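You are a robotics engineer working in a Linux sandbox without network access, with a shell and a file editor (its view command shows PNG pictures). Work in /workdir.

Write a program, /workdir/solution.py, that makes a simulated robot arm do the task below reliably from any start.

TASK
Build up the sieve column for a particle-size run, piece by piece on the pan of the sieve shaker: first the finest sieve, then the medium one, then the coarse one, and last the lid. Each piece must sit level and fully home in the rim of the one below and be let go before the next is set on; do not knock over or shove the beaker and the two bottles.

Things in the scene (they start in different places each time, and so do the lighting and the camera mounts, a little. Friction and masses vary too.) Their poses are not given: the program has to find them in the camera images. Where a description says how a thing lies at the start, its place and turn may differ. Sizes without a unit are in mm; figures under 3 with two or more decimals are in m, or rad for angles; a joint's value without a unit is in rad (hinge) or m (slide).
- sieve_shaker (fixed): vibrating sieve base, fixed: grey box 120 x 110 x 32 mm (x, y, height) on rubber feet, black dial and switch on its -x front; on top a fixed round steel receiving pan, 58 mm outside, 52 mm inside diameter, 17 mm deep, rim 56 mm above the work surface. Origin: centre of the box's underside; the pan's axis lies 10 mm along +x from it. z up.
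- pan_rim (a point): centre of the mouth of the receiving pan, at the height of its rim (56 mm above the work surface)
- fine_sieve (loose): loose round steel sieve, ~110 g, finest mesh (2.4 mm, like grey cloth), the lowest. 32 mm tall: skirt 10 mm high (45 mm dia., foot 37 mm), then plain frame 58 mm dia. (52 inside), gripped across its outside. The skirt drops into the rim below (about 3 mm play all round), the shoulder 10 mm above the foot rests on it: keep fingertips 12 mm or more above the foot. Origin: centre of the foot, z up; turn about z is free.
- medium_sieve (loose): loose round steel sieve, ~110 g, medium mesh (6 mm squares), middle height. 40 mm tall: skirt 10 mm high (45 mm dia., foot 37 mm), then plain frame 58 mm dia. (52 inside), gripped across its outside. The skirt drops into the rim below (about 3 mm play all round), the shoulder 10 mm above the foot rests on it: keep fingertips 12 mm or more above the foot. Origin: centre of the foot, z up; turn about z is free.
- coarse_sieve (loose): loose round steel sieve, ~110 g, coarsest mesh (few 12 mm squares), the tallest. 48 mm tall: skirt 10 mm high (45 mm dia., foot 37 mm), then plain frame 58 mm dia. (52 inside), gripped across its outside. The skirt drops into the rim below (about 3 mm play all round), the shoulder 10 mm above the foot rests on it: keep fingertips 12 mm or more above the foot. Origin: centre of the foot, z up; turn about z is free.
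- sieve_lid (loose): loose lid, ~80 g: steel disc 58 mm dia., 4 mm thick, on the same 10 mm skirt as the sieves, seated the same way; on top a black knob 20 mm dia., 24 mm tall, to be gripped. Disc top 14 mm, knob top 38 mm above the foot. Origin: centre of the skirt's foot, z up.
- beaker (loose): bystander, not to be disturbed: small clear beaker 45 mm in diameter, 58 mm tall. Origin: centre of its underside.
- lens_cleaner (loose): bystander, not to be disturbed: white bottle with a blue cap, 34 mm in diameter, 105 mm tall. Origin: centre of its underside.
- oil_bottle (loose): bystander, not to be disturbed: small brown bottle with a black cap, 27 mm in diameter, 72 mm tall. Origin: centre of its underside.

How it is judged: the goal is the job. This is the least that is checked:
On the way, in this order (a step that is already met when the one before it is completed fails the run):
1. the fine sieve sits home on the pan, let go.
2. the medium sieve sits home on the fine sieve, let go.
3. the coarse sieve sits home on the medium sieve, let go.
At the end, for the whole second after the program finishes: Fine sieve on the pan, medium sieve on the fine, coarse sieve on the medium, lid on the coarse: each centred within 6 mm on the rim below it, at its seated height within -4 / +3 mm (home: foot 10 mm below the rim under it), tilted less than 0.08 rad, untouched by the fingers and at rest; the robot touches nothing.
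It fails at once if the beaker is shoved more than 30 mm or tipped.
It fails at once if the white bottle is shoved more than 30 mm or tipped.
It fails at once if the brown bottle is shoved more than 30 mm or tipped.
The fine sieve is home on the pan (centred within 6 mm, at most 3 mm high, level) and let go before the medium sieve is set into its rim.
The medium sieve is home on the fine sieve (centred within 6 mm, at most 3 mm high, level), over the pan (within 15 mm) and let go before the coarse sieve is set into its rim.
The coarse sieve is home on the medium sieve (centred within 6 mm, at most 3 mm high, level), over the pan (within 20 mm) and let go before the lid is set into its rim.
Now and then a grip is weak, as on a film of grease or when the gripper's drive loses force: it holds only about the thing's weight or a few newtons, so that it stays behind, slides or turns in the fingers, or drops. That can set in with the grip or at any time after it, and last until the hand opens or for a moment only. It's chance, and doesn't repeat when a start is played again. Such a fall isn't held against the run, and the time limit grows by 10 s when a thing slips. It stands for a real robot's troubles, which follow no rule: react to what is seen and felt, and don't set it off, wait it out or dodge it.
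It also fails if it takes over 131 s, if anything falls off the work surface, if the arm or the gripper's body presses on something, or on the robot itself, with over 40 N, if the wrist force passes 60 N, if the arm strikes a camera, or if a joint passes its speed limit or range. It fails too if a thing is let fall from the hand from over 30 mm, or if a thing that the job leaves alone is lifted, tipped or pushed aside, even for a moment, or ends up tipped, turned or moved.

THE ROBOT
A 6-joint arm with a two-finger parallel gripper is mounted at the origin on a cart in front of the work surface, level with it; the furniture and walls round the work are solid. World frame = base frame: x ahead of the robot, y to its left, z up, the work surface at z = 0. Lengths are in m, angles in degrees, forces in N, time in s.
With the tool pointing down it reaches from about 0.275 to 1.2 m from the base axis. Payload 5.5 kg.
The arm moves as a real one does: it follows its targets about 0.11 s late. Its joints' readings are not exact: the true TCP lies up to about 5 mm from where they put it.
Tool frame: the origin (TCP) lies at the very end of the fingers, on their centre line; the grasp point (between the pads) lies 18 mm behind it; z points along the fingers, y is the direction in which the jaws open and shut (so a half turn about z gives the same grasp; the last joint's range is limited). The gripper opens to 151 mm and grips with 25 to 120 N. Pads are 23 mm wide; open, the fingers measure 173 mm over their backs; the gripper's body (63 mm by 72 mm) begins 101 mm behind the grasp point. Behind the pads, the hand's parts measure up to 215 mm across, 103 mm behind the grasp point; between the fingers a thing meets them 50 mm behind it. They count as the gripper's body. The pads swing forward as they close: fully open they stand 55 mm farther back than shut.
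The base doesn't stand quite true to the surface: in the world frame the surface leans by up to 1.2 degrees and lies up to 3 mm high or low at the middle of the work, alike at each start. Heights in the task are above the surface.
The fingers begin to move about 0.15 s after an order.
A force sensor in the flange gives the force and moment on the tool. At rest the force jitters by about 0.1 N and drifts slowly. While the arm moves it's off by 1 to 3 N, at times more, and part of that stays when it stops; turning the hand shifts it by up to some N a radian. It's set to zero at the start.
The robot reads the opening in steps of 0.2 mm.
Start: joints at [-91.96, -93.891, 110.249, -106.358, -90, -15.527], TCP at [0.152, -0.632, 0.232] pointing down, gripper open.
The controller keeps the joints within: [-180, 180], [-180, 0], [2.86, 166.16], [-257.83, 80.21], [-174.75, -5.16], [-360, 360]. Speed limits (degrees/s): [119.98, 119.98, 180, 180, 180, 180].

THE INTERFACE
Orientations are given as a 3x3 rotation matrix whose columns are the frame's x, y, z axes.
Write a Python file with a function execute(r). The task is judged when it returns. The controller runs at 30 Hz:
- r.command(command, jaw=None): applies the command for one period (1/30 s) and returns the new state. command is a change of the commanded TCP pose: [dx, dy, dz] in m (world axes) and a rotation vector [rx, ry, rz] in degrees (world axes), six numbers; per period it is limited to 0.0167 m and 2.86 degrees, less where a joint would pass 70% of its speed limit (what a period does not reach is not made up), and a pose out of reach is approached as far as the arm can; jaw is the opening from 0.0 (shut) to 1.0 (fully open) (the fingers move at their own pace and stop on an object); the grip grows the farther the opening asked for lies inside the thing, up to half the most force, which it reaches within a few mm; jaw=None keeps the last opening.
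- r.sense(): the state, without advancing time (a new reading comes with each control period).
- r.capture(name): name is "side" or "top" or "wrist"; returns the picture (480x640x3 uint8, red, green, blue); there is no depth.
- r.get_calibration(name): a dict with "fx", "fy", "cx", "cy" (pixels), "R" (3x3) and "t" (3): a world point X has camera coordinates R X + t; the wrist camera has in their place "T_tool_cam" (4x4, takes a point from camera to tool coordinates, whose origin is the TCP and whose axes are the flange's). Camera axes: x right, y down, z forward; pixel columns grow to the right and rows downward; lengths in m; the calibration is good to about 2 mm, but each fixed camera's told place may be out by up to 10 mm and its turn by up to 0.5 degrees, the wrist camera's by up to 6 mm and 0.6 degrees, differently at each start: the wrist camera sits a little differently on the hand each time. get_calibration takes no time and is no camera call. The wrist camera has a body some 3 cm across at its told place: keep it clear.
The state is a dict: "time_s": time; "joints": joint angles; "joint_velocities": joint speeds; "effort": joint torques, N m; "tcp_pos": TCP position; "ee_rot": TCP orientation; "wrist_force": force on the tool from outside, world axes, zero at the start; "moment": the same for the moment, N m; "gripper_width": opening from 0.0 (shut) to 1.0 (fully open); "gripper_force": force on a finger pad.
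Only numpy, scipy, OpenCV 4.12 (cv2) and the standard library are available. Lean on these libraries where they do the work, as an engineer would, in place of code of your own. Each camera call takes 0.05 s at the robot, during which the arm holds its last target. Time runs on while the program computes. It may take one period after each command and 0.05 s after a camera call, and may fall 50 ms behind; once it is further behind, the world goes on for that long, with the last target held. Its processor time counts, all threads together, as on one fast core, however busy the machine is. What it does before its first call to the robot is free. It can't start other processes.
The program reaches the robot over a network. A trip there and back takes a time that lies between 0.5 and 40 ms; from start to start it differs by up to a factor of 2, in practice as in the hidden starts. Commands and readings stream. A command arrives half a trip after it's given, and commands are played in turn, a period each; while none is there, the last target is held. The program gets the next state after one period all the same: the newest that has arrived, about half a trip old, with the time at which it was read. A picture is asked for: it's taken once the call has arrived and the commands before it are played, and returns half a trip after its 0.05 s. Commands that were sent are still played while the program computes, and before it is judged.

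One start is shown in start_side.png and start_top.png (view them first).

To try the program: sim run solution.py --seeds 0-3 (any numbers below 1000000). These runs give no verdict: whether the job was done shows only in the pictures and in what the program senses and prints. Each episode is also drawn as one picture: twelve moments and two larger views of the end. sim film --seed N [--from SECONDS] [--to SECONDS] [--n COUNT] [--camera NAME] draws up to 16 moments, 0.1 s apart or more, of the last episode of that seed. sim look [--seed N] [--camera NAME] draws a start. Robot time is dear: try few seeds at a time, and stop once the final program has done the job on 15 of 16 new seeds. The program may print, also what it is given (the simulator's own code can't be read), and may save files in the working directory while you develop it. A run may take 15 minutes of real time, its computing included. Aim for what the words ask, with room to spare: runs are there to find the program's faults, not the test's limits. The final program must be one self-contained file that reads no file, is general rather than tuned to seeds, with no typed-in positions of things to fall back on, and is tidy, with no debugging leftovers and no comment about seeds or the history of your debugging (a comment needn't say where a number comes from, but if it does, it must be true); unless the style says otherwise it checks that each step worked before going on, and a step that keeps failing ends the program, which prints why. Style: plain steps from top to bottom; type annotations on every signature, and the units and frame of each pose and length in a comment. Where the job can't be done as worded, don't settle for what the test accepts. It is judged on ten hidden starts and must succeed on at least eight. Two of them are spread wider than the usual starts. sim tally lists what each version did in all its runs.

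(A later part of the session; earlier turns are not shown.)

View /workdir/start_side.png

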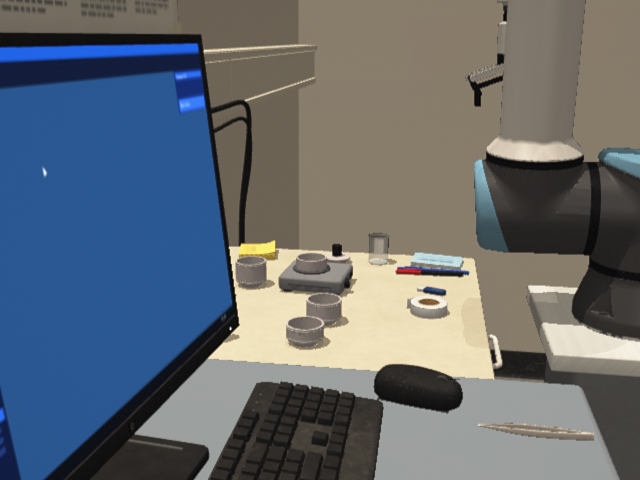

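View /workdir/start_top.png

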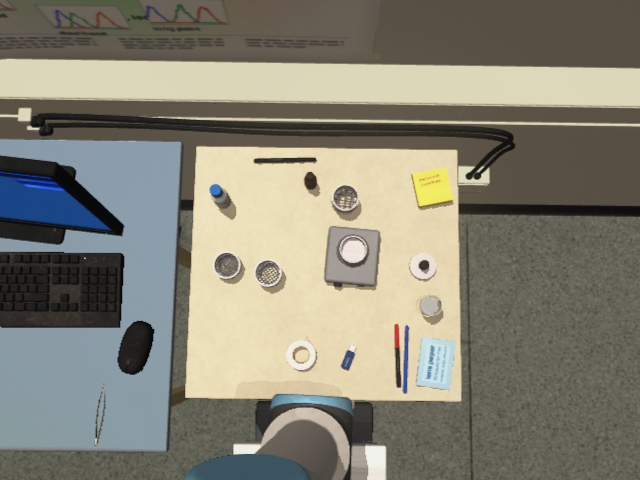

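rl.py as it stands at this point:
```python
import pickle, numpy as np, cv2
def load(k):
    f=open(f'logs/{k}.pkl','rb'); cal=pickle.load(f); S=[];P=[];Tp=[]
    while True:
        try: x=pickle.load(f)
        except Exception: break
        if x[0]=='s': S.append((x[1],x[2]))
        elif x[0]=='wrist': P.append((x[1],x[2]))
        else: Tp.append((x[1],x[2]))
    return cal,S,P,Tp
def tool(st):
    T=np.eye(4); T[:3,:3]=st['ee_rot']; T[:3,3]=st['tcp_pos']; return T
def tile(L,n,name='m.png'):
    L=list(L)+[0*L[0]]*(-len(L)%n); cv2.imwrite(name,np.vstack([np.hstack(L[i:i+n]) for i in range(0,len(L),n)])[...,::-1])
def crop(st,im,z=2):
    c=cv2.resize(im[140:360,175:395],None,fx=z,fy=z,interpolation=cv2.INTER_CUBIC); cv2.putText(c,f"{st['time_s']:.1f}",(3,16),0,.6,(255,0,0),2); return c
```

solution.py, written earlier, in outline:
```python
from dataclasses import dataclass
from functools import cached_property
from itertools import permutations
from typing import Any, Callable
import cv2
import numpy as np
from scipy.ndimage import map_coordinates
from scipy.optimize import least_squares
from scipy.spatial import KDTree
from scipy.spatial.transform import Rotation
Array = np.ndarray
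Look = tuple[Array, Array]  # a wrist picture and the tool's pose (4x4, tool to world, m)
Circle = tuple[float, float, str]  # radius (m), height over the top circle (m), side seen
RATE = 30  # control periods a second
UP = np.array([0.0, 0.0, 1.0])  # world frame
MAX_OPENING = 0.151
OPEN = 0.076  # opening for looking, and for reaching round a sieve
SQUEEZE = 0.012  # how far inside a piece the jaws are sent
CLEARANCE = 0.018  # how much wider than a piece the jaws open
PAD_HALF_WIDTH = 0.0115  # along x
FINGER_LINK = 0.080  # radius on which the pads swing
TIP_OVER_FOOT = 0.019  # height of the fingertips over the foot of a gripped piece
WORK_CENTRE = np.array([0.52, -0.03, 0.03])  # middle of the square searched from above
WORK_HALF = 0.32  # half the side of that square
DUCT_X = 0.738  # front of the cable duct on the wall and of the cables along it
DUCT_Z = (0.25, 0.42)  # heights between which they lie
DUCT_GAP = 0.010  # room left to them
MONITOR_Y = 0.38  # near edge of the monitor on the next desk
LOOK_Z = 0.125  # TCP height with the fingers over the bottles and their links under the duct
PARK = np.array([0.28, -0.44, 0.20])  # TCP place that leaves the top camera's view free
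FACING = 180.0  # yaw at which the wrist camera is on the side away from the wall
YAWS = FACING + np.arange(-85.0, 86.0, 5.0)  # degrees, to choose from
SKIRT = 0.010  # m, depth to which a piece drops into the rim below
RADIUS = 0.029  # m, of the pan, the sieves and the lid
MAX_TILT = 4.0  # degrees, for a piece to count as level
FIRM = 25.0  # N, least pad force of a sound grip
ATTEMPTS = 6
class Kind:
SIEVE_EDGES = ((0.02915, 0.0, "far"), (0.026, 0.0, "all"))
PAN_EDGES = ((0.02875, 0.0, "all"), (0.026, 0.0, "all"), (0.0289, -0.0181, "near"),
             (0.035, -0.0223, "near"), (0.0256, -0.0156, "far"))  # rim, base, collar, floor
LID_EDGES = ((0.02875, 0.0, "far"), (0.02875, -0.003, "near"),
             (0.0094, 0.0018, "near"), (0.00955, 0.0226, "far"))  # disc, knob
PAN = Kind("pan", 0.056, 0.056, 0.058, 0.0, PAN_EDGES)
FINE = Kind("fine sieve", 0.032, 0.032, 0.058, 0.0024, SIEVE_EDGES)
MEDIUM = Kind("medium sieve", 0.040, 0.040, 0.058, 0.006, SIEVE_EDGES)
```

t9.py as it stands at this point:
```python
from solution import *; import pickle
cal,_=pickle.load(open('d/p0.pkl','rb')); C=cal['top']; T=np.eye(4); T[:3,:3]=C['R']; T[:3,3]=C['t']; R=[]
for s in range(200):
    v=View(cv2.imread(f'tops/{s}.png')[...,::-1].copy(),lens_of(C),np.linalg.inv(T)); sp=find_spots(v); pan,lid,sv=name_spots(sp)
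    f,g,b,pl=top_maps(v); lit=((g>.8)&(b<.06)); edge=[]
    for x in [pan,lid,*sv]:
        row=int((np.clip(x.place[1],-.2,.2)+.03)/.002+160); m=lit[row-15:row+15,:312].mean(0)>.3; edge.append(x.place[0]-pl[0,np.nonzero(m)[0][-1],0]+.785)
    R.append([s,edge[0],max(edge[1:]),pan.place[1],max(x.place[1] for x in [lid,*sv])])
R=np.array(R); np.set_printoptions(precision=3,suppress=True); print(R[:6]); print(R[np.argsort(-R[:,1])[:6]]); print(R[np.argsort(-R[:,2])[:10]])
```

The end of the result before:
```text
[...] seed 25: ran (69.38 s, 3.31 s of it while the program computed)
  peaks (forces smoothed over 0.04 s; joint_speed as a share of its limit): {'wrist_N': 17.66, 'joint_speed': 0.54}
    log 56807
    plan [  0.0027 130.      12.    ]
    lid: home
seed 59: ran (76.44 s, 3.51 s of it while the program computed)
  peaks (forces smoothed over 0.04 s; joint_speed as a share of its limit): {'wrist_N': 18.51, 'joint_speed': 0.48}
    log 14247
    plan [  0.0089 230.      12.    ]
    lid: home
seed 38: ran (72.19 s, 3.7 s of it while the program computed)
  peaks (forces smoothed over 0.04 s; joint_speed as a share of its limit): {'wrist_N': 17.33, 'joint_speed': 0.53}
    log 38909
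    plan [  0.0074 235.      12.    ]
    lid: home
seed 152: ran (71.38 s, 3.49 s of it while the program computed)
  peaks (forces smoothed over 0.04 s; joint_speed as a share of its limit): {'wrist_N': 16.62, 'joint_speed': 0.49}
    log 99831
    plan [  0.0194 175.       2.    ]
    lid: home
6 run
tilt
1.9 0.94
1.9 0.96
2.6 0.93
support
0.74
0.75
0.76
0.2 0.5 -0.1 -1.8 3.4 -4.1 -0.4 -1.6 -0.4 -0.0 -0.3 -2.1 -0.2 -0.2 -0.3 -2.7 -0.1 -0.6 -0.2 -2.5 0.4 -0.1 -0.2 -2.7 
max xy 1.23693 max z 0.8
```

```bash
cd /workdir; grep -A45 "seed 164" r2.txt | sed -n 14,36p; cat > kn.py <<'E'
import sys; from rl import *
from scipy.ndimage import median_filter
np.set_printoptions(precision=1,suppress=True)
for k in sys.argv[1:]:
    c,S,P,T=load(k); F=np.array([s['wrist_force'] for s,j in S]); t=np.array([s['time_s'] for s,j in S]); g=np.array([s['gripper_force'] for s,j in S]); V=np.array([abs(s['joint_velocities']).max() for s,j in S]); w=np.array([s['gripper_width']*151 for s,j in S]); J=np.array([j*151 for s,j in S])
    d=np.linalg.norm(F-median_filter(F,(61,1)),axis=1); fast=V>3
    print(k,'max dev while moving: empty',d[fast&(g==0)].max().round(1),t[fast&(g==0)][d[fast&(g==0)].argmax()].round(1),'held',d[fast&(g>0)].max().round(1),t[fast&(g>0)][d[fast&(g>0)].argmax()].round(1),'weak at',sorted(set(t[(g>0)&(g<25)&(np.roll(g,1)>0)&(np.roll(g,-1)>0)&(w>J)].round(0).tolist())))
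E
python3 kn.py 59487 38749 56807 14247 38909 99831 80939 23264 86778 32581 23606;  python3 -c "
from rl import *
c,S,P,T=load(38749)
for s,j in S:
    if 24<s['time_s']<26.3: print(round(s['time_s'],2),round(s['gripper_width']*151,1),round(s['gripper_force'],1),(s['tcp_pos']*1e3).round(1),s['wrist_force'].round(1))
"|awk 'NR%3==0'
```

```bash
cd /workdir; cp $(ls -t pics/film_*_167.png | head -1) m.png
```

View /workdir/m.png

```text
    plan [  0.02 180.     0.  ]
    15.4 inspect pan [ 532.3 -245.5   52.5] 0.2 0.89
    plan [  0.02 180.     0.  ]
    17.7 inspect fine sieve [552.9 -36.5  30.3] 1.2 0.95
    20.5 hand [  0.3  -0.1 -17.9] 0.5 0.8 55.5 63.5
    22.7 hand [  0.4  -0.1 -18. ] 0.6 0.81 55.5 63.5
    24.9 contact 3.4
    27.4 inspect fine sieve [ 531.1 -245.8   75. ] 1.4 0.83
    seat error [-1.2 -0.3  0.6]
    fine sieve: home
    plan [  0.0109 145.      12.    ]
    30.0 inspect medium sieve [693.6  22.6  38.2] 1.0 0.91
    32.9 hand [ -1.4  -0.1 -24. ] 0.3 0.78 54.7 64.8
    36.0 hand [ -1.3  -0.  -24.1] 0.4 0.77 54.7 64.7
    40.1 contact -4.1
    42.8 inspect medium sieve [ 531.4 -246.6  105.1] 1.4 0.79
    seat error [ 0.3 -0.8  0. ]
    medium sieve: home
    plan [  0.019 200.      0.   ]
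    44.7 inspect coarse sieve [ 614.7 -145.1   45.1] 0.8 0.87
    47.7 hand [ -0.   -0.1 -34. ] 0.7 0.79 56.9 63.4
    50.0 hand [ -0.1  -0.1 -33.9] 0.5 0.88 56.9 63.4
    53.4 contact -0.4
59487 max dev while moving: empty 3.1 37.1 held 2.8 28.1 weak at [20.0, 21.0, 22.0, 71.0]
38749 max dev while moving: empty 3.2 1.8 held 4.8 19.8 weak at [36.0, 37.0, 38.0, 39.0, 40.0]
56807 max dev while moving: empty 3.7 15.0 held 2.8 45.7 weak at [45.0]
14247 max dev while moving: empty 3.5 59.6 held 2.8 21.1 weak at []
38909 max dev while moving: empty 4.0 4.4 held 3.5 47.0 weak at []
99831 max dev while moving: empty 3.2 8.0 held 2.8 20.2 weak at []
80939 max dev while moving: empty 3.4 7.7 held 2.5 19.9 weak at []
23264 max dev while moving: empty 3.6 27.3 held 2.9 32.1 weak at []
86778 max dev while moving: empty 3.4 7.2 held 3.1 18.7 weak at []
32581 max dev while moving: empty 3.6 5.9 held 2.9 20.3 weak at []
23606 max dev while moving: empty 4.4 70.6 held 3.2 20.3 weak at [61.0, 62.0, 63.0, 64.0, 70.0]
24.08 54.9 42.7 [ 532.8 -245.4   64.6] [-3.3 -1.4 -1. ]
24.18 54.9 42.7 [ 532.8 -245.4   64. ] [-3.5 -1.  -0.9]
24.28 54.9 42.7 [ 532.8 -245.4   63.4] [-3.4 -1.3 -0.7]
24.38 54.9 42.7 [ 532.8 -245.4   62.8] [-3.6 -1.3 -1.1]
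24.48 54.9 42.7 [ 532.8 -245.4   62.2] [-3.4 -1.1 -1.2]
24.58 54.9 42.7 [ 532.8 -245.4   61.6] [-3.1 -1.4 -1. ]
24.68 54.9 42.7 [ 532.8 -245.4   61. ] [-3.2 -1.  -0.8]
24.78 54.9 42.7 [ 532.8 -245.4   60.4] [-3.3 -1.  -0.7]
24.88 54.9 42.3 [ 533.  -245.5   59.9] [-3.9 -0.6  2.9]
24.98 54.9 42.5 [ 533.1 -245.6   59.7] [-3.5 -0.6  3.5]
25.08 54.9 42.2 [ 532.9 -245.4   59.7] [-3.4 -0.8 -0.7]
25.18 66.4 0.0 [ 532.9 -245.4   59.9] [-3.4 -1.2  1.1]
25.28 75.9 0.0 [ 532.9 -245.5   59.9] [-3.2 -1.1  0.8]
25.38 75.9 0.0 [ 532.9 -245.5   59.9] [-3.4 -1.2  0.7]
25.48 75.9 0.0 [ 532.9 -245.5   59.9] [-3.4 -1.2  0.8]
25.58 75.9 0.0 [ 532.7 -245.3   61.5] [-3.6 -1.  -1. ]
25.68 75.9 0.0 [ 532.5 -245.1   71.3] [-2.7 -0.7 -1.7]
25.78 75.9 0.0 [ 532.8 -245.3   88.7] [-2.  -0.4 -0.4]
25.88 75.9 0.0 [ 533.1 -245.6  107.7] [-2.9 -1.5  1. ]
25.98 75.9 0.0 [ 533.4 -245.8  120.9] [-4.2 -1.   1.2]
26.08 75.9 0.0 [ 533.3 -243.9  124.8] [-3.3 -2.8  0.7]
26.18 75.9 0.0 [ 532.9 -234.7  125.1] [-3.1 -2.9  0.6]
26.28 75.9 0.0 [ 532.5 -222.7  125. ] [-4.  -0.5  1.2]
```

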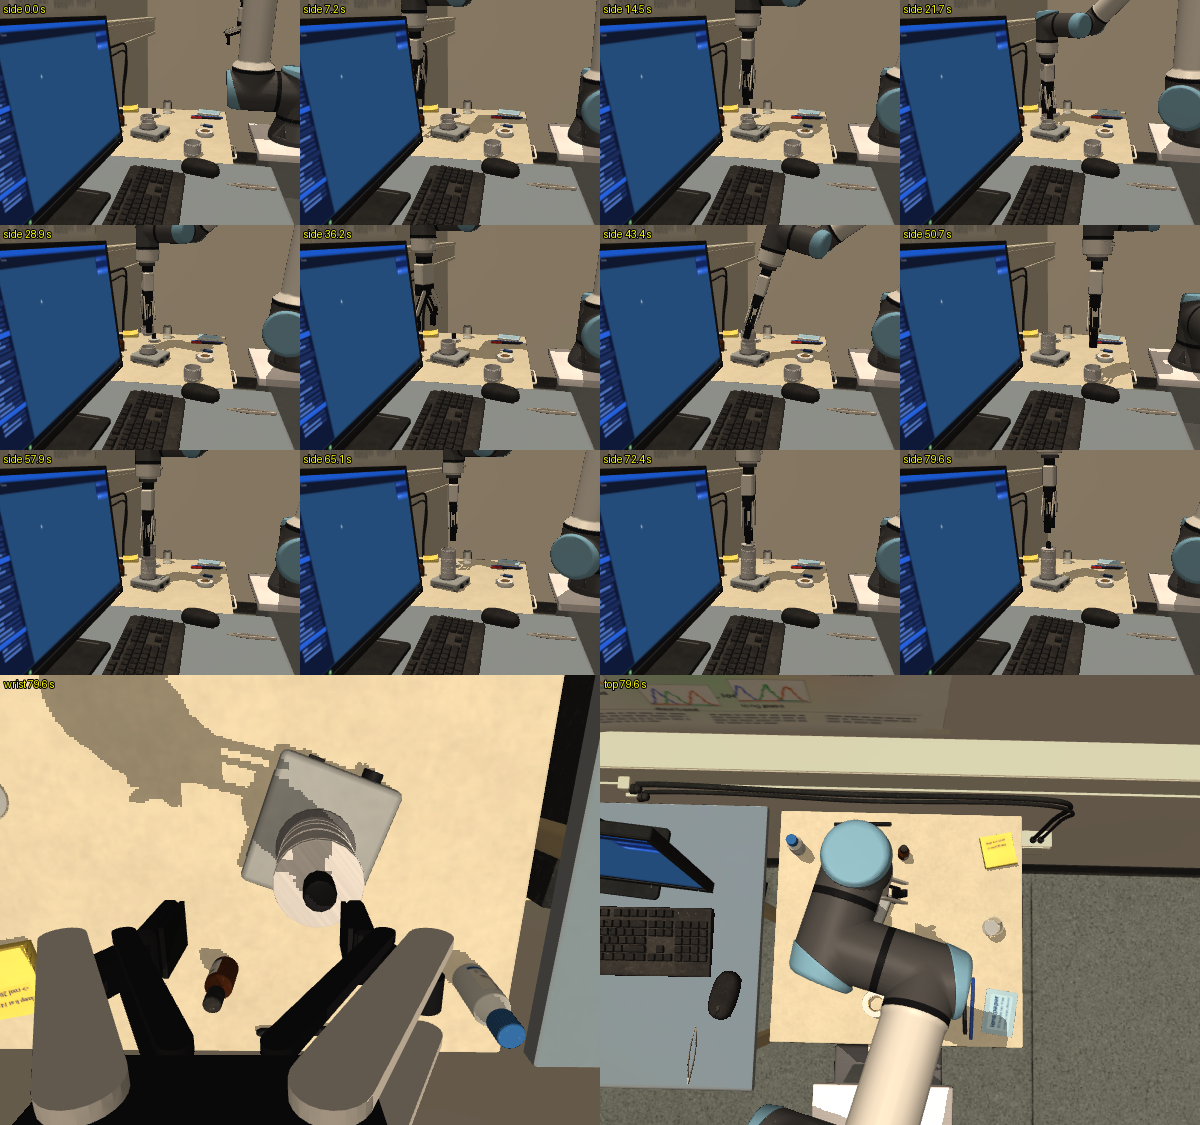

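```bash
cd /workdir; cat > t12.py <<'E'
from solution import *; import pickle
cal,_=pickle.load(open('d/p0.pkl','rb')); C=cal['top']; T=np.eye(4); T[:3,:3]=C['R']; T[:3,3]=C['t']; A=[];B=[];Pn=[];Ld=[]
np.set_printoptions(precision=3,suppress=True,linewidth=150)
for s in range(200):
    v=View(cv2.imread(f'tops/{s}.png')[...,::-1].copy(),lens_of(C),np.linalg.inv(T)); sp=find_spots(v); pan,lid,sv=name_spots(sp)
    f=lambda x:[s,*x.place[:2],x.roundness,x.core,x.texture,x.lining,x.surround]
    A+=[f(x) for x in sv]; B+=[f(x) for x in sp if x.roundness>.55 and not any(x is y for y in [pan,lid,*sv])]; Pn.append(f(pan)); Ld.append(f(lid))
A,B,Pn,Ld=map(np.array,(A,B,Pn,Ld)); pickle.dump((A,B,Pn,Ld),open('d/feat.pkl','wb'))
q=lambda X:X[:,3]+5*np.minimum(X[:,5],.07)+np.minimum(X[:,6],0)
print(A[np.argsort(q(A))[:6]]);print(B[np.argsort(-q(B))[:12]]);print(np.percentile(A[:,6],[0,1,10]))
for nm,X,m in (('pan',Pn,lambda X:np.minimum(X[:,7],.1)*5+X[:,3]-X[:,5]),('lid',Ld,lambda X:-X[:,4]+X[:,3]/2+4*np.minimum(X[:,6],.05))):
    O=np.vstack([A,B]); print(nm,sorted((round(m(X[s:s+1])[0]-m(O[O[:,0]==s]).max(),2).item(),s) for s in range(200))[:5])
E
python3 t12.py; sed -n '/^def name_spots/,$p' solution.py
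```

```text
[[128.      0.448   0.108   0.729   1.074   0.254   0.046  -0.049]
 [ 46.      0.4     0.222   0.762   0.995   0.259  -0.033  -0.109]
 [  3.      0.514  -0.052   0.749   1.092   0.291   0.034  -0.003]
 [ 80.      0.412   0.268   0.754   0.698   0.229   0.049  -0.017]
 [ 19.      0.518   0.018   0.762   1.09    0.248   0.016   0.001]
 [183.      0.7    -0.096   0.919   0.861   0.039   0.033  -0.031]]
[[146.      0.354   0.028   0.926   0.494   0.06   -0.045  -0.019]
 [186.      0.358   0.048   0.964   0.828   0.048  -0.055  -0.019]
 [ 68.      0.332   0.048   0.945   0.495   0.049  -0.058  -0.019]
 [ 33.      0.328   0.02    0.953   0.696   0.049  -0.085  -0.018]
 [ 30.      0.364   0.03    0.935   0.599   0.047  -0.062  -0.011]
 [ 63.      0.344   0.02    0.94    0.796   0.042  -0.04   -0.008]
 [ 44.      0.35    0.022   0.946   0.597   0.047  -0.084  -0.03 ]
 [164.      0.328   0.046   0.886   0.525   0.052  -0.057  -0.009]
 [ 42.      0.334   0.048   0.922   0.851   0.045  -0.058  -0.033]
 [157.      0.346   0.05    0.923   0.555   0.044  -0.054  -0.005]
 [ 87.      0.358   0.052   0.954   0.541   0.043  -0.088  -0.034]
 [ 97.      0.334   0.056   0.926   0.546   0.043  -0.06   -0.014]]
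[-0.06  -0.039 -0.002]
pan [(0.3, 24), (0.44, 8), (0.45, 10), (0.45, 81), (0.46, 165)]
lid [(0.16, 20), (0.23, 38), (0.26, 47), (0.29, 177), (0.36, 151)]
def name_spots(spots: list[Spot]) -> tuple[Spot, Spot, list[Spot]]:
    """Pick out the pan, the lid and the three sieves."""
    clear = [spot for spot in spots if spot.roundness > 0.55]
    if len(clear) < 5:
        raise GiveUp("the top camera does not show the pan, the lid and three sieves")
    lid = min(clear, key=lambda spot: spot.core - spot.roundness / 2 - 4 * min(spot.lining, 0.05))
    clear = [spot for spot in clear if spot is not lid]
    pan = max(clear, key=lambda spot: min(spot.surround, 0.1) * 5 + spot.roundness - spot.texture)
    clear = [spot for spot in clear if spot is not pan]
    clear.sort(key=lambda spot: -spot.roundness - 5 * min(spot.texture, 0.07) - min(spot.lining, 0))
    return pan, lid, clear[:3]


def find_clutter(view: View, pan: Array, pieces: list[Array]) -> Array:
    """Rows of x, y and the greatest likely height (world, m) of all on the surface but the
    pieces. pan and pieces are places as this camera has them (world, m)."""
    _, grey, blue, places = top_maps(view)

    def bulky(mask: Array, pixels: int) -> Array:
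        """The mask without its parts that are narrower than so many pixels."""
        disc = cv2.getStructuringElement(cv2.MORPH_ELLIPSE, (pixels, pixels))
        return cv2.morphologyEx(mask.astype(np.uint8), cv2.MORPH_OPEN, disc) > 0

    def within(place: Array, radius: float) -> Array:
        """The pixels within radius (m) of a place (world, m)."""
        seen_at = view.along_ray(place, WORK_CENTRE[2])
        return np.linalg.norm(places - seen_at[:2], axis=2) < radius

    # Dark against its surroundings, or brown; haze can lift a black cap to mid-grey.
    around = cv2.morphologyEx(grey, cv2.MORPH_CLOSE, np.ones((21, 21)))
    dark = (grey < 0.45 * around) | ((grey < 0.55) & (blue < -0.2))
    something = (blue > 0.05) | ((blue > 0.012) & (grey < 0.93)) | dark
    lit_surface = (grey > 0.8) & (blue < 0.06)
    something &= np.outer(lit_surface.mean(axis=1) > 0.15, lit_surface.mean(axis=0) > 0.15)
    for piece in pieces:
        something &= ~within(piece, RADIUS + 0.009)
    heights = np.zeros(grey.shape)
    heights[bulky(something, 2)] = 0.020  # pens, tape
    heights[bulky(something, 9)] = 0.060  # the beaker
    heights[something & within(pan, 0.090)] = 0.036  # the shaker's box
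    bottle = bulky(dark & something, 6).astype(np.uint8)
    heights[cv2.dilate(bottle, np.ones((7, 7))) > 0] = 0.074  # the brown bottle
    rows = [np.column_stack([places[heights > 0], heights[heights > 0]])]
    _, _, stats, centres = cv2.connectedComponentsWithStats(bulky(blue > 0.55, 8).astype(np.uint8))
    for area, (x, y) in zip(stats[1:, cv2.CC_STAT_AREA], centres[1:]):
        if area < 300:  # the white bottle's blue cap
            cap = view.along_ray(np.r_[places[round(y), round(x)], WORK_CENTRE[2]], 0.1)
            rows.append(outline(cap, 0.019, 0.107))
    return np.vstack(rows)


def outline(centre: Array, radius: float, height: float) -> Array:
    """Rows of x, y and height (world, m) round an upright cylinder."""
    return radius * compass(24) + [centre[0], centre[1], height]


# ---------------------------------------------------------------- the arm

def pointing(yaw: float, lean: float = 0.0) -> Rotation:
    """Tool to world with the fingers down and tool x, the camera's side, at yaw degrees.
    The hand leans to that side by `lean` degrees, about the line on which the jaws close."""
    return Rotation.from_euler("xyz", [180, lean, yaw], degrees=True)


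class Arm:
    """The robot, with the pose last commanded."""

    def __init__(self, r: Any) -> None:
        self.r = r
        self.state = r.sense()
        self.position = np.array(self.state["tcp_pos"])  # TCP; world, m
        self.rotation = Rotation.from_matrix(self.state["ee_rot"])  # tool to world
        self.jaw = MAX_OPENING  # m
        self.last_felt = self.position  # TCP when the pads last bore on something; world, m
        calibration = r.get_calibration("wrist")
        self.lens = lens_of(calibration)
        self.mount = np.array(calibration["T_tool_cam"])  # camera to tool, m

    @property
    def opening(self) -> float:
        """Measured, m."""
        return self.state["gripper_width"] * MAX_OPENING

    def step(self, shift: Array, turn: Array = np.zeros(3)) -> None:
        """One period: shift (m) and turn (rotation vector, degrees), both in world axes."""
        self.position = self.position + shift
        self.rotation = Rotation.from_rotvec(turn, degrees=True) * self.rotation
        self.state = self.r.command([*shift, *turn], self.jaw / MAX_OPENING)
        if self.state["gripper_force"] > 0.5:
            self.last_felt = np.array(self.state["tcp_pos"])

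    def wait(self, seconds: float) -> None:
        """Hold the commanded pose."""
        for _ in range(round(seconds * RATE)):
            self.step(np.zeros(3))

    def move(self, goal: Array, rotation: Rotation | None = None, speed: float = 0.35,
             watch: Callable[[], None] | None = None) -> None:
        """Go straight to goal (TCP; world, m) and rotation (tool to world) at up to
        `speed` m/s, calling watch after each period."""
        shift = goal - self.position
        turn = np.zeros(3)
        if rotation is not None:
            turn = (rotation * self.rotation.inv()).as_rotvec(degrees=True)
        distance = np.linalg.norm(shift)
        seconds = max(np.pi / 2 * distance / speed, np.pi / 2 * np.linalg.norm(turn) / 65,
                      1.8 * np.sqrt(distance), 0.1)
        for share in np.diff(-np.cos(np.linspace(0, np.pi, round(seconds * RATE) + 2))) / 2:
            self.step(share * shift, share * turn)
            if watch:
                watch()

    def move_to_height(self, z: float, speed: float = 0.25,
                       watch: Callable[[], None] | None = None) -> None:
        """Go straight up or down to TCP height z (world, m)."""
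        self.move(np.r_[self.position[:2], z], speed=speed, watch=watch)

    def settle(self) -> None:
        """Wait for the arm to stand still, and take up any command it could not follow."""
        self.wait(0.2)
        for _ in range(RATE):
            if np.abs(self.state["joint_velocities"]).max() < 0.5:
                break
            self.step(np.zeros(3))
        if np.linalg.norm(self.state["tcp_pos"] - self.position) > 0.002:
            self.position = np.array(self.state["tcp_pos"])
            self.rotation = Rotation.from_matrix(self.state["ee_rot"])

    def set_jaw(self, opening: float) -> None:
        """Send the jaws to an opening (m) and wait until they stop."""
        self.jaw = opening
        self.wait(0.3)
        for _ in range(RATE // 2):
            before = self.opening
            self.wait(0.1)
            if abs(self.opening - before) < 0.0003:
                break

    def check_holding(self) -> None:
        """Raise Lost once the jaws have closed on nothing."""
        if self.opening < self.jaw + 0.002:
            raise Lost("it is not between the fingers", self.last_felt)

    def look(self) -> Look:
        """Take a wrist picture at rest."""
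        self.settle()
        picture = self.r.capture("wrist")
        self.state = self.r.sense()
        tool = np.eye(4)
        tool[:3, :3], tool[:3, 3] = self.state["ee_rot"], self.state["tcp_pos"]
        return picture, tool

    def view(self, look: Look) -> View:
        """A wrist picture with its camera, by the present estimate of the mount."""
        picture, tool = look
        return View(picture, self.lens, tool @ self.mount)

    def top_view(self) -> View:
        """A view from the top camera."""
        calibration = self.r.get_calibration("top")
        world_to_camera = np.eye(4)
        world_to_camera[:3, :3], world_to_camera[:3, 3] = calibration["R"], calibration["t"]
        return View(self.r.capture("top"), lens_of(calibration), np.linalg.inv(world_to_camera))

    def lower_to_contact(self, expected: float, beyond: float) -> bool:
        """Creep down until something bears on the hand, but at most `beyond` m past TCP
        height `expected` (world, m). Returns whether it touched. Contact is stiff, hence
        the low speeds."""
        self.settle()
        forces = [np.array(self.state["wrist_force"])]
        while self.position[2] > expected - beyond:
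            speed = 0.006 if self.position[2] > expected + 0.002 else 0.0035  # m/s
            self.step(-speed / RATE * UP)
            forces.append(np.array(self.state["wrist_force"]))
            if np.linalg.norm(forces[-1] - np.median(forces[-20:], axis=0)) > 3:
                self.step((self.state["tcp_pos"][2] - self.position[2]) * UP)
                return True
        return False


# ---------------------------------------------------------------- planning

@dataclass
class Scene:
    """Where things are."""
    places: dict[Kind, Array]  # top circles of the pieces not yet stacked; world, m
    column: Array  # centre of the column's top rim; world, m
    column_kind: Kind  # whose rim that is
    clutter: Array  # rows of x, y, height; world, m
    top_error: Array  # to be added to a place from the top camera; world, m

    def seat(self, kind: Kind) -> Array:
        """Where a piece's top circle lies (world, m) when it is home on the column."""
        return self.column + (kind.height - SKIRT) * UP

    def peak(self, kind: Kind) -> Array:
        """The column's highest point (world, m) if a piece has stuck on it."""
        return self.column + kind.length * UP

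    def obstacles(self, but: Kind | None) -> Array:
        """Rows of x, y and height (world, m) of everything but one piece."""
        rows = [self.clutter, outline(self.column, RADIUS, self.column[2])]
        rows += [outline(place, RADIUS, max(place[2], 0.04))
                 for kind, place in self.places.items() if kind is not but]
        return np.vstack(rows)


def hand_shape() -> Array:
    """Points on the outside of the open hand and the wrist; tool frame, m."""
    behind = np.arange(0.05, 0.255, 0.01)
    half_x = np.interp(behind, [0.10, 0.12], [0.024, 0.032])  # finger links, then the body
    half_y = np.interp(behind, [0.10, 0.14], [OPEN / 2 + 0.042, 0.037])
    corners = [np.column_stack([x * half_x, y * half_y, -behind]) for x in (-1, 1) for y in (-1, 1)]
    return np.vstack(corners + [0.056 * compass(24) - back * UP for back in (0.25, 0.32, 0.39)])


HAND_SHAPE = hand_shape()


def duct_room(rotation: Rotation, tcp: Array, highest: float) -> float:
    """The room (m) beyond DUCT_GAP that the hand leaves to the duct and cables as its TCP
    rises from tcp to height `highest` (world, m)."""
    points = rotation.apply(HAND_SHAPE)
    level = (points[:, 2] + max(highest, tcp[2]) > DUCT_Z[0]) & (points[:, 2] + tcp[2] < DUCT_Z[1])
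    return float(DUCT_X - DUCT_GAP - tcp[0] - points[level, 0].max())


def plan_hand(obstacles: Array, tips: Array, highest: float, liked_yaw: float,
              least_lean: float = 0.0, turns: Array = YAWS) -> tuple[float, float]:
    """The yaw, one of turns, and the lean (degrees) that leave the open hand the most room as
    its fingertips come down to tips (world, m) from TCP height `highest` (world, m)."""
    near = obstacles[(np.linalg.norm(obstacles[:, :2] - tips[:2], axis=1) < 0.12)
                     & (obstacles[:, 2] > tips[2] - 0.004)] - tips
    tall = near[:, 2:] > 0.030  # these meet the finger links, the others only the fingertips
    half = np.where(tall, [0.024, OPEN / 2 + 0.042], [0.013, OPEN / 2 + 0.018])  # tool x, y; m
    options = []
    for yaw in turns:
        lean = next((lean for lean in np.arange(least_lean, 21.0, 2.0)
                     if duct_room(pointing(yaw, lean), tips, highest) >= 0), None)
        if lean is not None:
            gap = abs(pointing(yaw, lean).inv().apply(near)[:, :2]) - half
            room = np.linalg.norm(np.maximum(gap, 0), axis=1) + np.minimum(gap.max(axis=1), 0)
            merit = room.min(initial=0.020) - 5e-5 * abs(yaw - liked_yaw) - 2e-4 * lean
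            options.append((merit, float(yaw), float(lean)))
    if not options:
        raise GiveUp("the hand cannot get there without touching the duct on the wall")
    print("plan", np.round(max(options), 4))  # DEV
    return max(options)[1:]


def distance_to_way(points: Array, start: Array, goal: Array) -> Array:
    """Level distances (m) of points from the straight way from start to goal (world, m)."""
    way = goal[:2] - start[:2]
    offsets = points[..., :2] - start[:2]
    share = np.clip(offsets @ way / max(way @ way, 1e-9), 0, 1)
    return np.linalg.norm(offsets - share[..., None] * way, axis=-1)


def passing_height(obstacles: Array, kind: Kind, start: Array, goal: Array) -> float:
    """The TCP height (world, m) at which the hand clears the way from start to goal (world,
    m), and so does the piece, even if it slides down to the very fingertips."""
    distance = distance_to_way(obstacles, start, goal)
    under_piece = obstacles[distance < 0.055, 2].max(initial=0) + kind.length
    under_knuckles = obstacles[distance < 0.100, 2].max(initial=0) - 0.015
    return max(under_piece - pad_retreat(kind.grip_width) + 0.002, under_knuckles)


# ---------------------------------------------------------------- steps of the job

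def fly(arm: Arm, goal: Array, rotation: Rotation, column: Array) -> None:
    """Take the empty hand to goal (TCP; world, m) and rotation (tool to world), over the
    bottles and over the column, whose highest point is `column` (world, m)."""
    height = LOOK_Z
    if distance_to_way(column, arm.position, goal) < 0.12:
        height = max(height, column[2] + 0.02)
< truncated lines 297-335 >
...2] - WORK_CENTRE[:2]
    # Covariance of the surface heights (m^2): noise, a common offset and a lean.
    covariance = 0.001 ** 2 * np.eye(5) + 0.004 ** 2 + 0.012 ** 2 * across @ across.T

    def merit(order: tuple[int, ...]) -> float:
        """Higher for a better fit."""
        surface = tops[:, 2] - [PAN.height, LID.height, 0, 0, 0]
        surface[2 + np.array(order)] -= [kind.height for kind in SIEVES]
        unevenness = np.sqrt(surface @ np.linalg.solve(covariance, surface))
        print("  order", order, round(3 * np.log(strengths[order, range(3)]).sum() + 30, 1), round(unevenness, 1)) if unevenness < 11 else 0  # DEV
        return 3 * np.log(strengths[order, range(3)]).sum() - unevenness

    return max(permutations(range(3)), key=merit)


def survey(arm: Arm) -> Scene:
    """Find everything from above, then visit it with the wrist camera, which corrects that
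    camera's mount and tells the sieves apart."""
    top = arm.top_view()
    pan, lid, sieves = name_spots(find_spots(top))
    assumed = [PAN, LID, MEDIUM, MEDIUM, MEDIUM]
    guesses = np.array([top.along_ray(spot.place, kind.height)
                        for spot, kind in zip([pan, lid, *sieves], assumed)])

    looks = {k: look_twice(arm, guesses[k], FACING, guesses[0]) for k in np.argsort(guesses[:, 1])}
    pictures = [picture for pair in looks.values() for picture, _ in pair]
    told = arm.mount  # DEV
    arm.mount = correct_mount(pictures, arm.lens, arm.mount, arm.opening)
    print("mount", ((arm.mount - told)[:3, 3] * 1e3).round(1))  # DEV
    views = [[arm.view(look) for look in looks[k]] for k in range(5)]
    fits = [measure(pair, kind, guess, 0.033, 0.015 if kind is MEDIUM else 0.009, level=True)
            for pair, kind, guess in zip(views, assumed, guesses)]
    for f, g in zip(fits, guesses): print("survey", (f.centre * 1e3).round(1), ((f.centre - g) * 1e3).round(1), round(f.support, 2))  # DEV
    if min(fit.support for fit in fits) < 0.4:
        raise GiveUp("the wrist camera does not confirm what the top camera found")

    tops = np.array([fit.centre for fit in fits])
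    strengths = np.array([sum(mesh_strengths(view, tops[k]) for view in views[k]) for k in (2, 3, 4)])
    order = sort_sieves(tops[0], tops[1], tops[2:], strengths)
    places = {LID: tops[1]} | {kind: tops[2 + k] for kind, k in zip(SIEVES, order)}
    error = np.median(tops - guesses, axis=0) * [1, 1, 0]
    return Scene(places, tops[0], PAN, find_clutter(top, guesses[0], list(guesses[1:])) + error, error)


def inspect_column(arm: Arm, scene: Scene, yaw: float) -> None:
    """Measure the rim that is to take the next piece."""
    fit = inspect(arm, scene.column_kind, scene.column, yaw, scene.column)
    if fit.support < 0.45 or fit.tilt > MAX_TILT:
        raise GiveUp(f"the {scene.column_kind.name} is not level at the top of the column")
    scene.column = fit.centre


def in_hand(arm: Arm, kind: Kind, held: Array, slide: float) -> Array | None:
    """Where the gripped piece is now, if it was at `held` and may have slid out by up to
    `slide` m. Both places are in the tool frame, m. None if it cannot be made out."""
    view = arm.view(arm.look())
    tcp = arm.state["tcp_pos"]
    guess = tcp + arm.rotation.apply(held) - slide / 2 * UP
    fit = measure([view], kind, guess, 0.006, slide / 2 + 0.003, level=False)
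    print(f"{arm.state['time_s']:.1f} hand", (arm.rotation.inv().apply(fit.centre - tcp) * 1e3).round(1), round(fit.tilt, 1), round(fit.support, 2), round(arm.opening * 1e3, 1), round(arm.state["gripper_force"], 1))  # DEV
    if fit.support < 0.3:
        return None
    over_skirt = fit.centre + (kind.height - SKIRT) * (UP - fit.axis)  # it may hang askew
    return arm.rotation.inv().apply(over_skirt - tcp)


def grip_place(kind: Kind, centre: Array, axis: Array, rotation: Rotation) -> Array:
    """The TCP place (world, m) for gripping a piece with its top circle at centre (world, m)
    and its axis along `axis`, with the hand at rotation (tool to world)."""
    along = rotation.apply(UP)  # the fingers' direction; world
    tips = TIP_OVER_FOOT - kind.height + PAD_HALF_WIDTH * np.linalg.norm(along[:2])  # m over centre
    between_pads = centre + (tips + kind.length - kind.height) / 2 * axis
    to_tips = (centre[2] + tips - between_pads[2]) / along[2]  # m
    return between_pads + (to_tips + pad_retreat(kind.grip_width)) * along


def close_on(arm: Arm, kind: Kind) -> None:
    """Shut the jaws on a piece."""
    arm.wait(0.1)
    arm.last_felt = arm.position
    arm.set_jaw(kind.grip_width - SQUEEZE)
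    arm.check_holding()


def let_go(arm: Arm, kind: Kind) -> None:
    """Open the jaws and rise clear of the piece."""
    arm.set_jaw(kind.grip_width + CLEARANCE)
    if arm.opening < kind.grip_width + CLEARANCE / 2:
        raise GiveUp("the jaws do not open")
    arm.move_to_height(max(arm.position[2] + 0.04, LOOK_Z))


def pick(arm: Arm, scene: Scene, kind: Kind, yaw: float, lean: float) -> Array:
    """Grip an upright piece with the hand at yaw and lean (degrees), and see that it comes up
    with the hand. Returns its place in the hand (tool frame, m)."""
    fit = inspect(arm, kind, scene.places[kind], yaw, scene.column, 0.028)
    if fit.support < 0.45 or fit.tilt > 2 * MAX_TILT:
        raise Lost("it does not stand where it was", scene.places[kind])
    scene.places[kind] = fit.centre

    grip = grip_place(kind, fit.centre, UP, pointing(yaw, lean))
    arm.jaw = kind.grip_width + CLEARANCE
    arm.move(np.r_[grip[:2], min(arm.position[2], LOOK_Z)], pointing(yaw, lean))
    arm.move(grip, speed=0.15)
    close_on(arm, kind)
    arm.move(grip + 0.009 * UP)
    expected = arm.rotation.inv().apply(fit.centre - grip)
    held = in_hand(arm, kind, expected, 0.009)
    if held is None or held[2] > expected[2] + 0.004 or arm.state["gripper_force"] < FIRM:
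        arm.lower_to_contact(grip[2], 0.001)
        raise Slipped("it did not come up firmly with the hand")
    return held


def set_down(arm: Arm, kind: Kind, held: Array, goal: Array, creep: float) -> None:
    """Lower the gripped piece (last seen at `held`; tool frame, m) until it is borne, with its
    top circle at goal (world, m). The last `creep` m are made by feel."""
    slide = kind.length - TIP_OVER_FOOT  # m, before it is out of the fingers
    seen = in_hand(arm, kind, held, slide)
    arm.check_holding()
    if seen is None:
        seen, creep = held, creep + slide
    tcp = goal - arm.rotation.apply(seen)  # world, m
    arm.move(tcp + creep * UP, speed=0.08, watch=arm.check_holding)
    arm.lower_to_contact(tcp[2], 0.004)
    print(f"{arm.state['time_s']:.1f} contact", round((arm.position[2] - tcp[2]) * 1e3, 1))  # DEV


def lift(arm: Arm, height: float, lean: float) -> None:
    """Raise a gripped piece to TCP height `height` (world, m). Close to the wall the hand,
    which leans by `lean` degrees, is first turned so that it passes the duct."""
    if height > LOOK_Z and duct_room(arm.rotation, arm.position, height) < 0:
        arm.move_to_height(LOOK_Z, 0.2, arm.check_holding)
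        arm.move(arm.position, pointing(FACING, lean), watch=arm.check_holding)
    arm.move_to_height(height, 0.2, arm.check_holding)


def carry(arm: Arm, scene: Scene, kind: Kind, held: Array, yaw: float, lean: float) -> None:
    """Take the gripped piece (at `held`; tool frame, m) to above the column, ending with the
    hand at yaw and lean (degrees)."""
    before = arm.rotation
    lift(arm, passing_height(scene.obstacles(kind), kind, arm.position, scene.column), lean)
    if arm.state["gripper_force"] < FIRM and arm.rotation.approx_equal(before, atol=0.01):
        set_down(arm, kind, held, scene.places[kind], 0.005)
        raise Slipped("the grip went weak")
    over = scene.column - pointing(yaw, lean).apply(held)  # TCP; world, m
    arm.move(np.r_[over[:2], arm.position[2]], pointing(yaw, lean), 0.25, arm.check_holding)


def is_home(arm: Arm, scene: Scene, kind: Kind, yaw: float) -> bool:
    """Whether the piece sits centred, level and fully down in the column's top rim.
    If so, it becomes the column's top."""
    seated = scene.seat(kind)
    fit = inspect(arm, kind, seated, yaw, scene.peak(kind))
    error = fit.centre - seated
    print("seat error", (error * 1e3).round(1))  # DEV
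    if (fit.support < 0.45 or fit.tilt > MAX_TILT or np.linalg.norm(error[:2]) > 0.005
            or abs(error[2]) > 0.003):
        return False
    scene.column, scene.column_kind = fit.centre, kind
    del scene.places[kind]
    return True


def look_for_fallen(arm: Arm, scene: Scene, kind: Kind, near: Array) -> Fit | None:
    """Search round near (world x, y; m) for a fallen piece that is still the right way up,
    on the surface, on the shaker or on the column."""
    by_column = np.linalg.norm(near - scene.column[:2]) < 0.06
    low = np.r_[near, kind.height + 0.02]  # world, m
    high = scene.seat(kind) + SKIRT * UP  # world, m
    beyond = np.array([0.03, 0, 0.02])  # world, m; keeps the fingers out of the way
    looks = look_twice(arm, np.r_[near, (high if by_column else low)[2]] + beyond, FACING,
                       scene.peak(kind))
    views = [arm.view(look) for look in looks]
    taken = [scene.column] + [top for other, top in scene.places.items() if other is not kind]
    fit = measure_leaning(views, kind, high, 0.025, 0.014, taken) if by_column else None
    if fit is None or fit.support < 0.6:
        fit = measure_leaning(views, kind, low, 0.05, 0.028, taken)
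    print(f"{arm.state['time_s']:.1f} fallen", near.round(3), (fit.centre * 1e3).round(1), round(fit.tilt, 1), round(fit.support, 2))  # DEV
    return fit if fit.support > (0.5 if stands_on_surface(kind, fit) else 0.6) else None


def stands_on_surface(kind: Kind, fit: Fit) -> bool:
    """Whether the piece stands upright on the work surface."""
    return fit.tilt < MAX_TILT and abs(fit.centre[2] - kind.height) < 0.007


def newcomer(arm: Arm, scene: Scene, kind: Kind) -> Array:
    """Where the top camera shows something new on the surface (world x, y; m). If it shows
    nothing, the fallen piece must be on the shaker, and this is the column's place."""
    fly(arm, PARK, pointing(FACING), scene.peak(kind))
    arm.settle()
    others = [top - scene.top_error for other, top in scene.places.items() if other is not kind]
    now = find_clutter(arm.top_view(), scene.column - scene.top_error, others) + scene.top_error
    new = now[KDTree(scene.obstacles(kind)[:, :2]).query(now[:, :2])[0] > 0.008, :2]
    groups = KDTree(new).query_ball_point(new, 0.04)
    largest = max(groups, key=len, default=[])
    return new[largest].mean(axis=0) if len(largest) > 100 else scene.column[:2]


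def recover(arm: Arm, scene: Scene, kind: Kind, near: Array, spare: Array) -> None:
    """Find a piece that was lost over near (world x, y; m). Unless it stands upright on the
    surface, stand it at spare (its top circle; world, m)."""
    fit = (look_for_fallen(arm, scene, kind, near)
           or look_for_fallen(arm, scene, kind, newcomer(arm, scene, kind)))
    if fit is None:
        raise GiveUp(f"the {kind.name} fell and is not to be found the right way up")
    scene.places[kind] = fit.centre
    if stands_on_surface(kind, fit):
        return

    obstacles = scene.obstacles(kind)
    to_tips = (TIP_OVER_FOOT - kind.height) * UP  # from its top circle; world, m
    turns = YAWS
    if fit.tilt > 2 * MAX_TILT:  # the jaws go where its two sides are equally high
        turns = np.array([(np.degrees(np.arctan2(fit.axis[1], fit.axis[0])) - 90) % 180 + 90])
    spare_yaw, lean = plan_hand(obstacles, spare + to_tips, LOOK_Z, FACING)
    yaw, lean = plan_hand(obstacles, fit.centre + to_tips, max(LOOK_Z, fit.centre[2] + 0.05),
                          spare_yaw, lean, turns)
    grip = grip_place(kind, fit.centre, fit.axis, pointing(yaw, lean))
    arm.jaw = kind.grip_width + CLEARANCE
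    fly(arm, grip + (kind.length - TIP_OVER_FOOT) * UP, pointing(yaw, lean), scene.peak(kind))
    if arm.lower_to_contact(grip[2], 0.0):
        arm.move(arm.position + 0.006 * UP)  # the pads swing forward as they close
    close_on(arm, kind)

    foot = arm.rotation.inv().apply(fit.centre - kind.height * fit.axis - arm.position)  # tool, m
    hang = RADIUS * np.sin(np.radians(fit.tilt))  # m under the foot's centre, at most
    height = max(passing_height(obstacles, kind, grip, spare) + hang, grip[2] + 0.015)
    lift(arm, height, lean)
    tcp = spare - kind.height * UP - pointing(spare_yaw, lean).apply(foot)  # world, m
    if height > LOOK_Z and duct_room(pointing(spare_yaw, lean), tcp, height) < 0:
        arm.move(np.r_[tcp[:2], height], pointing(FACING, lean), 0.25, arm.check_holding)
        height = LOOK_Z
        arm.move_to_height(height, 0.15, arm.check_holding)
    arm.move(np.r_[tcp[:2], height], pointing(spare_yaw, lean), 0.25, arm.check_holding)
    arm.move(tcp + (hang + 0.008) * UP, speed=0.15, watch=arm.check_holding)
    arm.lower_to_contact(tcp[2], 0.004)
    let_go(arm, kind)
    scene.places[kind] = spare


def stack(arm: Arm, scene: Scene, kind: Kind, yaw: float, least_lean: float) -> None:
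    """Set one piece on the column and see that it is home. Over the column the hand is at yaw
    and leans by at least least_lean (degrees)."""
    start = scene.places[kind]  # world, m
    lost_over = None  # world x, y; m
    for _ in range(ATTEMPTS):
        try:
            if lost_over is not None:
                recover(arm, scene, kind, lost_over, start)
                inspect_column(arm, scene, yaw)
                lost_over = None
            tips = scene.places[kind] + (TIP_OVER_FOOT - kind.height) * UP  # world, m
            pick_yaw, lean = plan_hand(scene.obstacles(kind), tips, LOOK_Z, yaw, least_lean)
            held = pick(arm, scene, kind, pick_yaw, lean)
            carry(arm, scene, kind, held, yaw, lean)
            set_down(arm, kind, held, scene.seat(kind), SKIRT + 0.002)
            lost_over = scene.column[:2]
        except Slipped as trouble:
            print(f"{kind.name}: {trouble}")
        except Lost as trouble:
            print(f"{kind.name}: {trouble}")
            lost_over = trouble.near
        let_go(arm, kind)
        at_column = lost_over is not None and np.linalg.norm(lost_over - scene.column[:2]) < 0.03
        if at_column and is_home(arm, scene, kind, yaw):
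            return
    raise GiveUp(f"the {kind.name} was not seated in {ATTEMPTS} attempts")


def execute(r: Any) -> None:
    """Build the column."""
    arm = Arm(r)
    try:
        scene = survey(arm)
        tips = scene.column + (TIP_OVER_FOOT - SKIRT) * UP  # world, m
        yaw, lean = plan_hand(scene.obstacles(None), tips, 0.21, FACING)
        inspect_column(arm, scene, yaw)
        for kind in (*SIEVES, LID):
            stack(arm, scene, kind, yaw, lean)
            print(f"{kind.name}: home")
    except GiveUp as reason:
        print(f"Stopped: {reason}")
```

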